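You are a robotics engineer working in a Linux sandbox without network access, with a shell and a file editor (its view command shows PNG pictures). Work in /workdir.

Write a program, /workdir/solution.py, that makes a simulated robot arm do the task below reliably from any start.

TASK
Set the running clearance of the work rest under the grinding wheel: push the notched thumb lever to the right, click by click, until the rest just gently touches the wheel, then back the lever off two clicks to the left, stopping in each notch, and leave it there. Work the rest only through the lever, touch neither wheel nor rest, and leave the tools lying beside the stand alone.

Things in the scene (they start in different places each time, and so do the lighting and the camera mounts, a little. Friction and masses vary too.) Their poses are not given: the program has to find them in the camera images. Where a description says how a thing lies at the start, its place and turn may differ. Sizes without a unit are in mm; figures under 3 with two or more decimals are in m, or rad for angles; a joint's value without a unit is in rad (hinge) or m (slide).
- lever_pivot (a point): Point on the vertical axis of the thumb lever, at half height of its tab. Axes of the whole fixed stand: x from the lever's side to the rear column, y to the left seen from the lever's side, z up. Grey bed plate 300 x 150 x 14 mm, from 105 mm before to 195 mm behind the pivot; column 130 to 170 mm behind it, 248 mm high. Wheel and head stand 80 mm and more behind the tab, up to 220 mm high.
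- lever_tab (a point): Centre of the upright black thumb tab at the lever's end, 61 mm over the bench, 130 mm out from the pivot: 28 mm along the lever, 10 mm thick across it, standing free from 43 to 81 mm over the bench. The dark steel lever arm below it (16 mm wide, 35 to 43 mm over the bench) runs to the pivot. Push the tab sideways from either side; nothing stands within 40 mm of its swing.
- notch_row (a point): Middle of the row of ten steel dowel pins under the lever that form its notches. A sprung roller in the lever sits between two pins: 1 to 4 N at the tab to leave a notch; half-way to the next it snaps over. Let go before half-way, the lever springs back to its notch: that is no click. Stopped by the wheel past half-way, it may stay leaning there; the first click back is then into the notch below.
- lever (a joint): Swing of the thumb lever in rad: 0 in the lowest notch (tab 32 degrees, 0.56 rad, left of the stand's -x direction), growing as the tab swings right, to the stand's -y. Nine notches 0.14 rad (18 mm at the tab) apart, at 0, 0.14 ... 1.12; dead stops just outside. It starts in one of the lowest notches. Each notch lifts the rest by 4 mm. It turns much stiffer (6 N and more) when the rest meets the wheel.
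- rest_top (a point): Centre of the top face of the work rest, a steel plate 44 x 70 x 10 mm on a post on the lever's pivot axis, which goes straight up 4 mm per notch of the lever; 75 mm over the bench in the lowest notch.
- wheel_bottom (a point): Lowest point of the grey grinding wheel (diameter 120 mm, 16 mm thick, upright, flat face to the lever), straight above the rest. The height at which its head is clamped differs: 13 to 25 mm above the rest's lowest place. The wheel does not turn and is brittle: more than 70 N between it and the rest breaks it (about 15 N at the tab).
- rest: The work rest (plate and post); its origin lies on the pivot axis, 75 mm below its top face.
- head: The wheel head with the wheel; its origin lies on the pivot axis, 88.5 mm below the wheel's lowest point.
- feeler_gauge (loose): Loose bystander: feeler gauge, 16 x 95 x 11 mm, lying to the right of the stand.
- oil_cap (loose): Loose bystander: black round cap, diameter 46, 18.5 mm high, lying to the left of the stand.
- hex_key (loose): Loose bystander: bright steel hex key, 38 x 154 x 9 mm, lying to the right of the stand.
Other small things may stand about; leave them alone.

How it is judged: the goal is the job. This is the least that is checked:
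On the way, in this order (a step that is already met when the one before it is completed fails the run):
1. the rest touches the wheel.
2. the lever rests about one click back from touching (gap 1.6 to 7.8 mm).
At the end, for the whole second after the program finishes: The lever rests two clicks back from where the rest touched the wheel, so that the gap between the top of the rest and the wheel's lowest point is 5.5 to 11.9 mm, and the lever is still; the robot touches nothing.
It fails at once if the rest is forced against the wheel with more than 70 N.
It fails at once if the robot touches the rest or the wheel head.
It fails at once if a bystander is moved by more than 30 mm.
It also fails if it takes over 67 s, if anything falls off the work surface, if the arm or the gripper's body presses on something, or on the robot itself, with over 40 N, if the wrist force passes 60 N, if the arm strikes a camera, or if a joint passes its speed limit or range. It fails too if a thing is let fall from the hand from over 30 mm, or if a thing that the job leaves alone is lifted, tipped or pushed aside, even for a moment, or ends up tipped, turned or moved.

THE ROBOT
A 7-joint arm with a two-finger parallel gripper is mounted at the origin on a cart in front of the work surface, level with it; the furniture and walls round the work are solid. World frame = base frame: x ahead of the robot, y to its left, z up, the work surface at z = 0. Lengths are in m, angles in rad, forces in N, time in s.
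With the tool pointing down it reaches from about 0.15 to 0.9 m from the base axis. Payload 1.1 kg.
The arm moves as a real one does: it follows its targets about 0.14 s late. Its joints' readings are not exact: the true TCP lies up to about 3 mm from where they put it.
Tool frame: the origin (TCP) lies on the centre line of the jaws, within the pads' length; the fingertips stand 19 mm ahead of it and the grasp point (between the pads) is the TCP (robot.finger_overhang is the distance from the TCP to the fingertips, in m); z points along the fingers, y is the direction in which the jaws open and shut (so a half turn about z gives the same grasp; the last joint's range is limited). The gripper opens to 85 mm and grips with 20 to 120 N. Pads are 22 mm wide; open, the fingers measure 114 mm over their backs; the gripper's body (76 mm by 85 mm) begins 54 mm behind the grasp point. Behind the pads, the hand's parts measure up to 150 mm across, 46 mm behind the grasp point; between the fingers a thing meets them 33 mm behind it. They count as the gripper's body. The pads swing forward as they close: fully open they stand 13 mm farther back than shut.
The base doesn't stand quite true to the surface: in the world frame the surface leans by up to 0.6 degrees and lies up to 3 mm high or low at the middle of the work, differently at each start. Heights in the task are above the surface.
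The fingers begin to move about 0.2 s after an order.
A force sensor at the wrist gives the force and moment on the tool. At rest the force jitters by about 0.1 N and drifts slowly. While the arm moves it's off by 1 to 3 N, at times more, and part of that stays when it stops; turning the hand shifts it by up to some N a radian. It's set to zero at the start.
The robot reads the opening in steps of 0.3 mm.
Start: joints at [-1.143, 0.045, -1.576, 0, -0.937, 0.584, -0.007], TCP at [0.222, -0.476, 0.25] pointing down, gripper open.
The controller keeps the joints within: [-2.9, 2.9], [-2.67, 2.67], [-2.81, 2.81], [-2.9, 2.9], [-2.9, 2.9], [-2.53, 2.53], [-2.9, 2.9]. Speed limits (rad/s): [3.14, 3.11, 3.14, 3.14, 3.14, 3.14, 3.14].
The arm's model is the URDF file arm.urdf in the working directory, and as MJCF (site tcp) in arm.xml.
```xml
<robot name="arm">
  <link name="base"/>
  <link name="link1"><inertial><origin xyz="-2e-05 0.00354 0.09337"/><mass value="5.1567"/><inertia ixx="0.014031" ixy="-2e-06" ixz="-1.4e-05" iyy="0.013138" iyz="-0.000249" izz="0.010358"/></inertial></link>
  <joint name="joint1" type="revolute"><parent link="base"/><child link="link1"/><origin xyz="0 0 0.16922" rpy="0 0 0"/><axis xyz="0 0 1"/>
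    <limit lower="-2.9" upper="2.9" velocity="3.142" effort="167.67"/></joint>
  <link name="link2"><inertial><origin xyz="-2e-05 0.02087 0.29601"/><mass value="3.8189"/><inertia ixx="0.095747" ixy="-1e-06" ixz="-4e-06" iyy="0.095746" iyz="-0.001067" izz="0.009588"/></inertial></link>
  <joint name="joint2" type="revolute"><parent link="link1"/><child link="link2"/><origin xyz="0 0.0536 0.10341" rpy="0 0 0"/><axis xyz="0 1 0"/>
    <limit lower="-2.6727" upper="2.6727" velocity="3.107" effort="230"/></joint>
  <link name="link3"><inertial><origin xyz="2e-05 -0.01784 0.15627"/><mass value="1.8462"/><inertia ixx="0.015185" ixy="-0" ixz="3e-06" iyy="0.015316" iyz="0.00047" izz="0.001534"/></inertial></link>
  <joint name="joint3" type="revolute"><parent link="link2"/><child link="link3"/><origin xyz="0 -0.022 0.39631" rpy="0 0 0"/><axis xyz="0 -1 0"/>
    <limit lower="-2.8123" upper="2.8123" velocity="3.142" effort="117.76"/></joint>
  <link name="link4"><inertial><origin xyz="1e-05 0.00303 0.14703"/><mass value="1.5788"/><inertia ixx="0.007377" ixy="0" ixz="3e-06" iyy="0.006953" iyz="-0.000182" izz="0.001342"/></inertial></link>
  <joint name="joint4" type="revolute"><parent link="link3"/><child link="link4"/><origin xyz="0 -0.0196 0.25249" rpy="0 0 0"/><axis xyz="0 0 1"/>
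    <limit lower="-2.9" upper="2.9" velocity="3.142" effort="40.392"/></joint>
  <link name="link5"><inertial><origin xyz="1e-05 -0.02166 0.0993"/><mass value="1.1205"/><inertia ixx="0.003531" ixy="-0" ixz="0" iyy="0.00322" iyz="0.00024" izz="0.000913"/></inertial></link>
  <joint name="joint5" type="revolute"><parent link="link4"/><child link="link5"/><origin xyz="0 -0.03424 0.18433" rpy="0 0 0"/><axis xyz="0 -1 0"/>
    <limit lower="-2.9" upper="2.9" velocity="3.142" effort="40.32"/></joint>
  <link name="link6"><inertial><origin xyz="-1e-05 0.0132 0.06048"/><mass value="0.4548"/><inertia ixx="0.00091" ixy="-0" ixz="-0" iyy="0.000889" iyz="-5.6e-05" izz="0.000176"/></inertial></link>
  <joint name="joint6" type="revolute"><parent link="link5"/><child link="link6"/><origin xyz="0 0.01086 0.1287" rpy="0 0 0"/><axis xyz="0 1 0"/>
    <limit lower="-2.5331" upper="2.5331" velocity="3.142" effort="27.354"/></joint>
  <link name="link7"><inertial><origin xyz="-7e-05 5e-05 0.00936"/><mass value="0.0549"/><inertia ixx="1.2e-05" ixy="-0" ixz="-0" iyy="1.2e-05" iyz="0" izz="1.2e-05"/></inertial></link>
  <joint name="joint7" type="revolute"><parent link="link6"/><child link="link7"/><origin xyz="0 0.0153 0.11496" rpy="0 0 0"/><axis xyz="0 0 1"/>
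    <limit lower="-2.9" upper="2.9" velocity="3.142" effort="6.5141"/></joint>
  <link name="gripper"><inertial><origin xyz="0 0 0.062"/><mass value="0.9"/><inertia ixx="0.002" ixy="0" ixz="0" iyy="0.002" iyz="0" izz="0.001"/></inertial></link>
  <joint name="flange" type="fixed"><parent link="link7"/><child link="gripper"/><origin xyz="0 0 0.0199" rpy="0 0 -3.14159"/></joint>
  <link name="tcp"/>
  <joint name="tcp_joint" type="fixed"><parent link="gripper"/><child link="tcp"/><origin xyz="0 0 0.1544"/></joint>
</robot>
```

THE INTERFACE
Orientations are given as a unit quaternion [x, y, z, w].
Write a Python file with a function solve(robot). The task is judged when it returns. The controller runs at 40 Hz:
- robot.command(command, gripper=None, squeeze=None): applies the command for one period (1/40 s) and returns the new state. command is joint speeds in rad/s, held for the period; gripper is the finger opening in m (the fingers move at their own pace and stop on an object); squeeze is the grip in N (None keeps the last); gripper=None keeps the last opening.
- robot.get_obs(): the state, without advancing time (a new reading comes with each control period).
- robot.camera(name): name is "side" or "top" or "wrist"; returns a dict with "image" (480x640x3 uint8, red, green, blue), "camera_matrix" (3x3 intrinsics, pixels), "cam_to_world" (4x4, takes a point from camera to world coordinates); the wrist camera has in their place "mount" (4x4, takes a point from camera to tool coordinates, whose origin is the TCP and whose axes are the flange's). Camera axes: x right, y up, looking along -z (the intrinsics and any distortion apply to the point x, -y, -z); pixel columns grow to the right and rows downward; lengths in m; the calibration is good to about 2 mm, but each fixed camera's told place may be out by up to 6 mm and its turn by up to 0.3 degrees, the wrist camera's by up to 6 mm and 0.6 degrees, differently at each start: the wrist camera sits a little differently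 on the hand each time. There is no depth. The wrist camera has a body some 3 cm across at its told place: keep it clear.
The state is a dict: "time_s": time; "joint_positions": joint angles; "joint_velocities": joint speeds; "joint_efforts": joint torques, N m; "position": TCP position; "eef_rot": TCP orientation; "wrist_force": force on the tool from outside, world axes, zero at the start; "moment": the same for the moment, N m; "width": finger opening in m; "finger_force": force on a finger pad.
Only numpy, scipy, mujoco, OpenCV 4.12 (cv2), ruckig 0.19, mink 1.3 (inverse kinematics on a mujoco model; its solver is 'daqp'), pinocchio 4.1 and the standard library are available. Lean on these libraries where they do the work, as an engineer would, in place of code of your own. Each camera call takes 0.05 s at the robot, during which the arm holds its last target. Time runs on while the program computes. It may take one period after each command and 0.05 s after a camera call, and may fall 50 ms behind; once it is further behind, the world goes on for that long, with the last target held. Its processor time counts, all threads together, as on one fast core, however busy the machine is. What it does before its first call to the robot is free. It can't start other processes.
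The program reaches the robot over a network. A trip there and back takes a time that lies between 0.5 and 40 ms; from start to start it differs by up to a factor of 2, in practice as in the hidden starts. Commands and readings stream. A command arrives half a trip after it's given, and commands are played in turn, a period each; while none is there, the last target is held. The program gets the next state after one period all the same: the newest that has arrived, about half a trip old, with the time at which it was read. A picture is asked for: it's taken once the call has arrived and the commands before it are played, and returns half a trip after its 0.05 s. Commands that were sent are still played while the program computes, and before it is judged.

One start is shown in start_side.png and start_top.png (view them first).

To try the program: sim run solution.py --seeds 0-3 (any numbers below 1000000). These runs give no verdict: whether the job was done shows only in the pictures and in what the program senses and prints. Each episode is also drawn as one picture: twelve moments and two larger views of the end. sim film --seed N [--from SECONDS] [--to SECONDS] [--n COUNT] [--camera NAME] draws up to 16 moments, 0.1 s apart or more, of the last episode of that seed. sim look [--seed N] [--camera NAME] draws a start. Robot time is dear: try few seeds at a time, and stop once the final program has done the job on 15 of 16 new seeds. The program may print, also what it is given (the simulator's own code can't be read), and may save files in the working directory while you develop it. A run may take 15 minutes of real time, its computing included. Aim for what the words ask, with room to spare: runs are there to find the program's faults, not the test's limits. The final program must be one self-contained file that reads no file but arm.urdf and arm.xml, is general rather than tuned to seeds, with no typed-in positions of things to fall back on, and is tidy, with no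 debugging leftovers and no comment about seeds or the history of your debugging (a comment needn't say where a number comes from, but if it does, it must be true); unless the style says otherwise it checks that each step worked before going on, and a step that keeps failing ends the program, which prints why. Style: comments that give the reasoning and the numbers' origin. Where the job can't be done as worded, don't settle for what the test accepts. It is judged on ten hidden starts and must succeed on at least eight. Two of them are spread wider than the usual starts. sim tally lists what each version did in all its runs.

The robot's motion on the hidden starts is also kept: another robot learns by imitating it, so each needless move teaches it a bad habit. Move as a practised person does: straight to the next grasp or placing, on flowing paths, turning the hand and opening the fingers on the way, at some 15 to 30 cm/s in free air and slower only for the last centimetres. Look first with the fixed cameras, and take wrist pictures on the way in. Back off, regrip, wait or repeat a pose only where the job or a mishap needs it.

View /workdir/start_side.png

View /workdir/start_top.png

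```bash
cd /workdir; ls -la; cat arm.xml; sim --help; sim run --help; sim look --help; sim film --help; nproc
```

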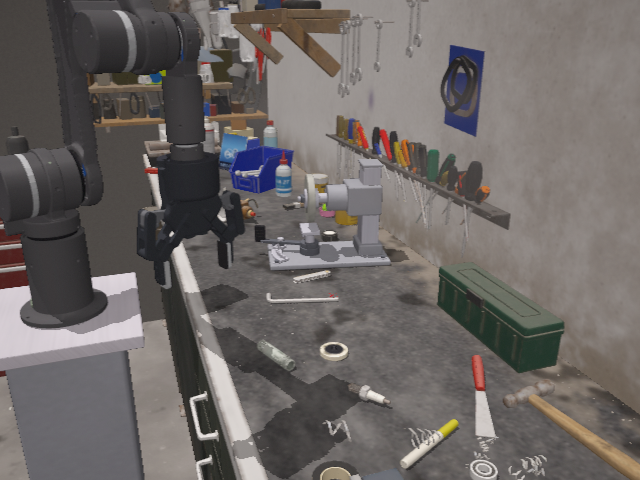

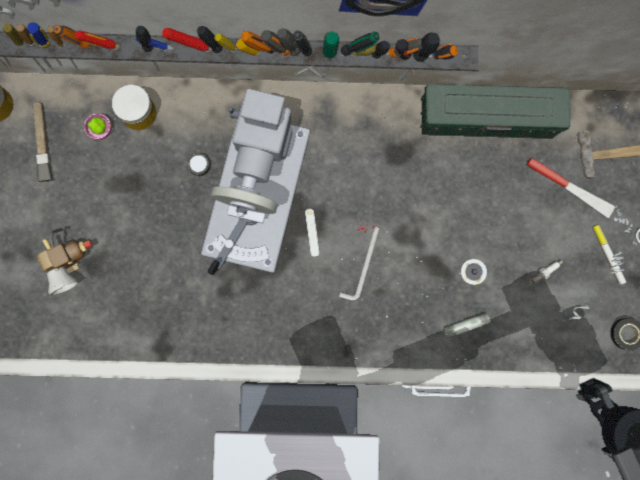

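```text
total 860
drwxr-xr-x  3 agent agent   4096 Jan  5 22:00 .
drwxr-xr-x 23 root  root    4096 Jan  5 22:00 ..
-rw-r--r--  1 agent agent   3468 Jan  1  1970 arm.urdf
-rw-r--r--  1 agent agent   2405 Jan  1  1970 arm.xml
drwxr-xr-x  2 agent agent   4096 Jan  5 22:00 pics
-rw-r--r--  1 agent agent 399413 Jan  1  1970 start_side.png
-rw-r--r--  1 agent agent 456112 Jan  1  1970 start_top.png
<mujoco model="arm">
  <compiler angle="radian" eulerseq="XYZ"/>
  <worldbody>
    <body name="link1" pos="0 0 0.16922" euler="0 0 0">
      <joint name="joint1" axis="0 0 1" range="-2.9 2.9" armature="4.3"/>
      <inertial pos="-2e-05 0.00354 0.09337" mass="5.1567" fullinertia="0.014031 0.013138 0.010358 -2e-06 -1.4e-05 -0.000249"/>
      <body name="link2" pos="0 0.0536 0.10341" euler="0 0 0">
        <joint name="joint2" axis="0 1 0" range="-2.6727 2.6727" armature="7.18"/>
        <inertial pos="-2e-05 0.02087 0.29601" mass="3.8189" fullinertia="0.095747 0.095746 0.009588 -1e-06 -4e-06 -0.001067"/>
        <body name="link3" pos="0 -0.022 0.39631" euler="0 0 0">
          <joint name="joint3" axis="0 -1 0" range="-2.8123 2.8123" armature="2.51"/>
          <inertial pos="2e-05 -0.01784 0.15627" mass="1.8462" fullinertia="0.015185 0.015316 0.001534 -0 3e-06 0.00047"/>
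          <body name="link4" pos="0 -0.0196 0.25249" euler="0 0 0">
            <joint name="joint4" axis="0 0 1" range="-2.9 2.9" armature="0.595"/>
            <inertial pos="1e-05 0.00303 0.14703" mass="1.5788" fullinertia="0.007377 0.006953 0.001342 0 3e-06 -0.000182"/>
            <body name="link5" pos="0 -0.03424 0.18433" euler="0 0 0">
              <joint name="joint5" axis="0 -1 0" range="-2.9 2.9" armature="0.262"/>
              <inertial pos="1e-05 -0.02166 0.0993" mass="1.1205" fullinertia="0.003531 0.00322 0.000913 -0 0 0.00024"/>
              <body name="link6" pos="0 0.01086 0.1287" euler="0 0 0">
                <joint name="joint6" axis="0 1 0" range="-2.5331 2.5331" armature="0.147"/>
                <inertial pos="-1e-05 0.0132 0.06048" mass="0.4548" fullinertia="0.00091 0.000889 0.000176 -0 -0 -5.6e-05"/>
                <body name="link7" pos="0 0.0153 0.11496" euler="0 0 0">
                  <joint name="joint7" axis="0 0 1" range="-2.9 2.9" armature="0.0121"/>
                  <inertial pos="-7e-05 5e-05 0.00936" mass="0.0549" fullinertia="1.2e-05 1.2e-05 1.2e-05 -0 -0 0"/>
                  <body name="gripper" pos="0 0 0.0199" euler="0 0 -3.14159">
                    <inertial pos="0 0 0.062" mass="0.9" diaginertia="0.002 0.002 0.001"/>
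                    <site name="tcp" pos="0 0 0.1544"/>
                  </body>
                </body>
              </body>
            </body>
          </body>
        </body>
      </body>
    </body>
  </worldbody>
</mujoco>usage: sim [-h] {run,look,film,tally} ...

positional arguments:
  {run,look,film,tally}

options:
  -h, --help            show this help message and exit
usage: sim run [-h] [--seeds SEEDS] [--film] program

positional arguments:
  program

options:
  -h, --help     show this help message and exit
  --seeds SEEDS
  --film
usage: sim look [-h] [--seed SEED] [--camera CAMERA]

options:
  -h, --help       show this help message and exit
  --seed SEED
  --camera CAMERA
usage: sim film [-h] [--seed SEED] [--from START] [--to STOP] [--n N]
                [--camera CAMERA]

options:
  -h, --help       show this help message and exit
  --seed SEED
  --from START
  --to STOP
  --n N
  --camera CAMERA
4
```

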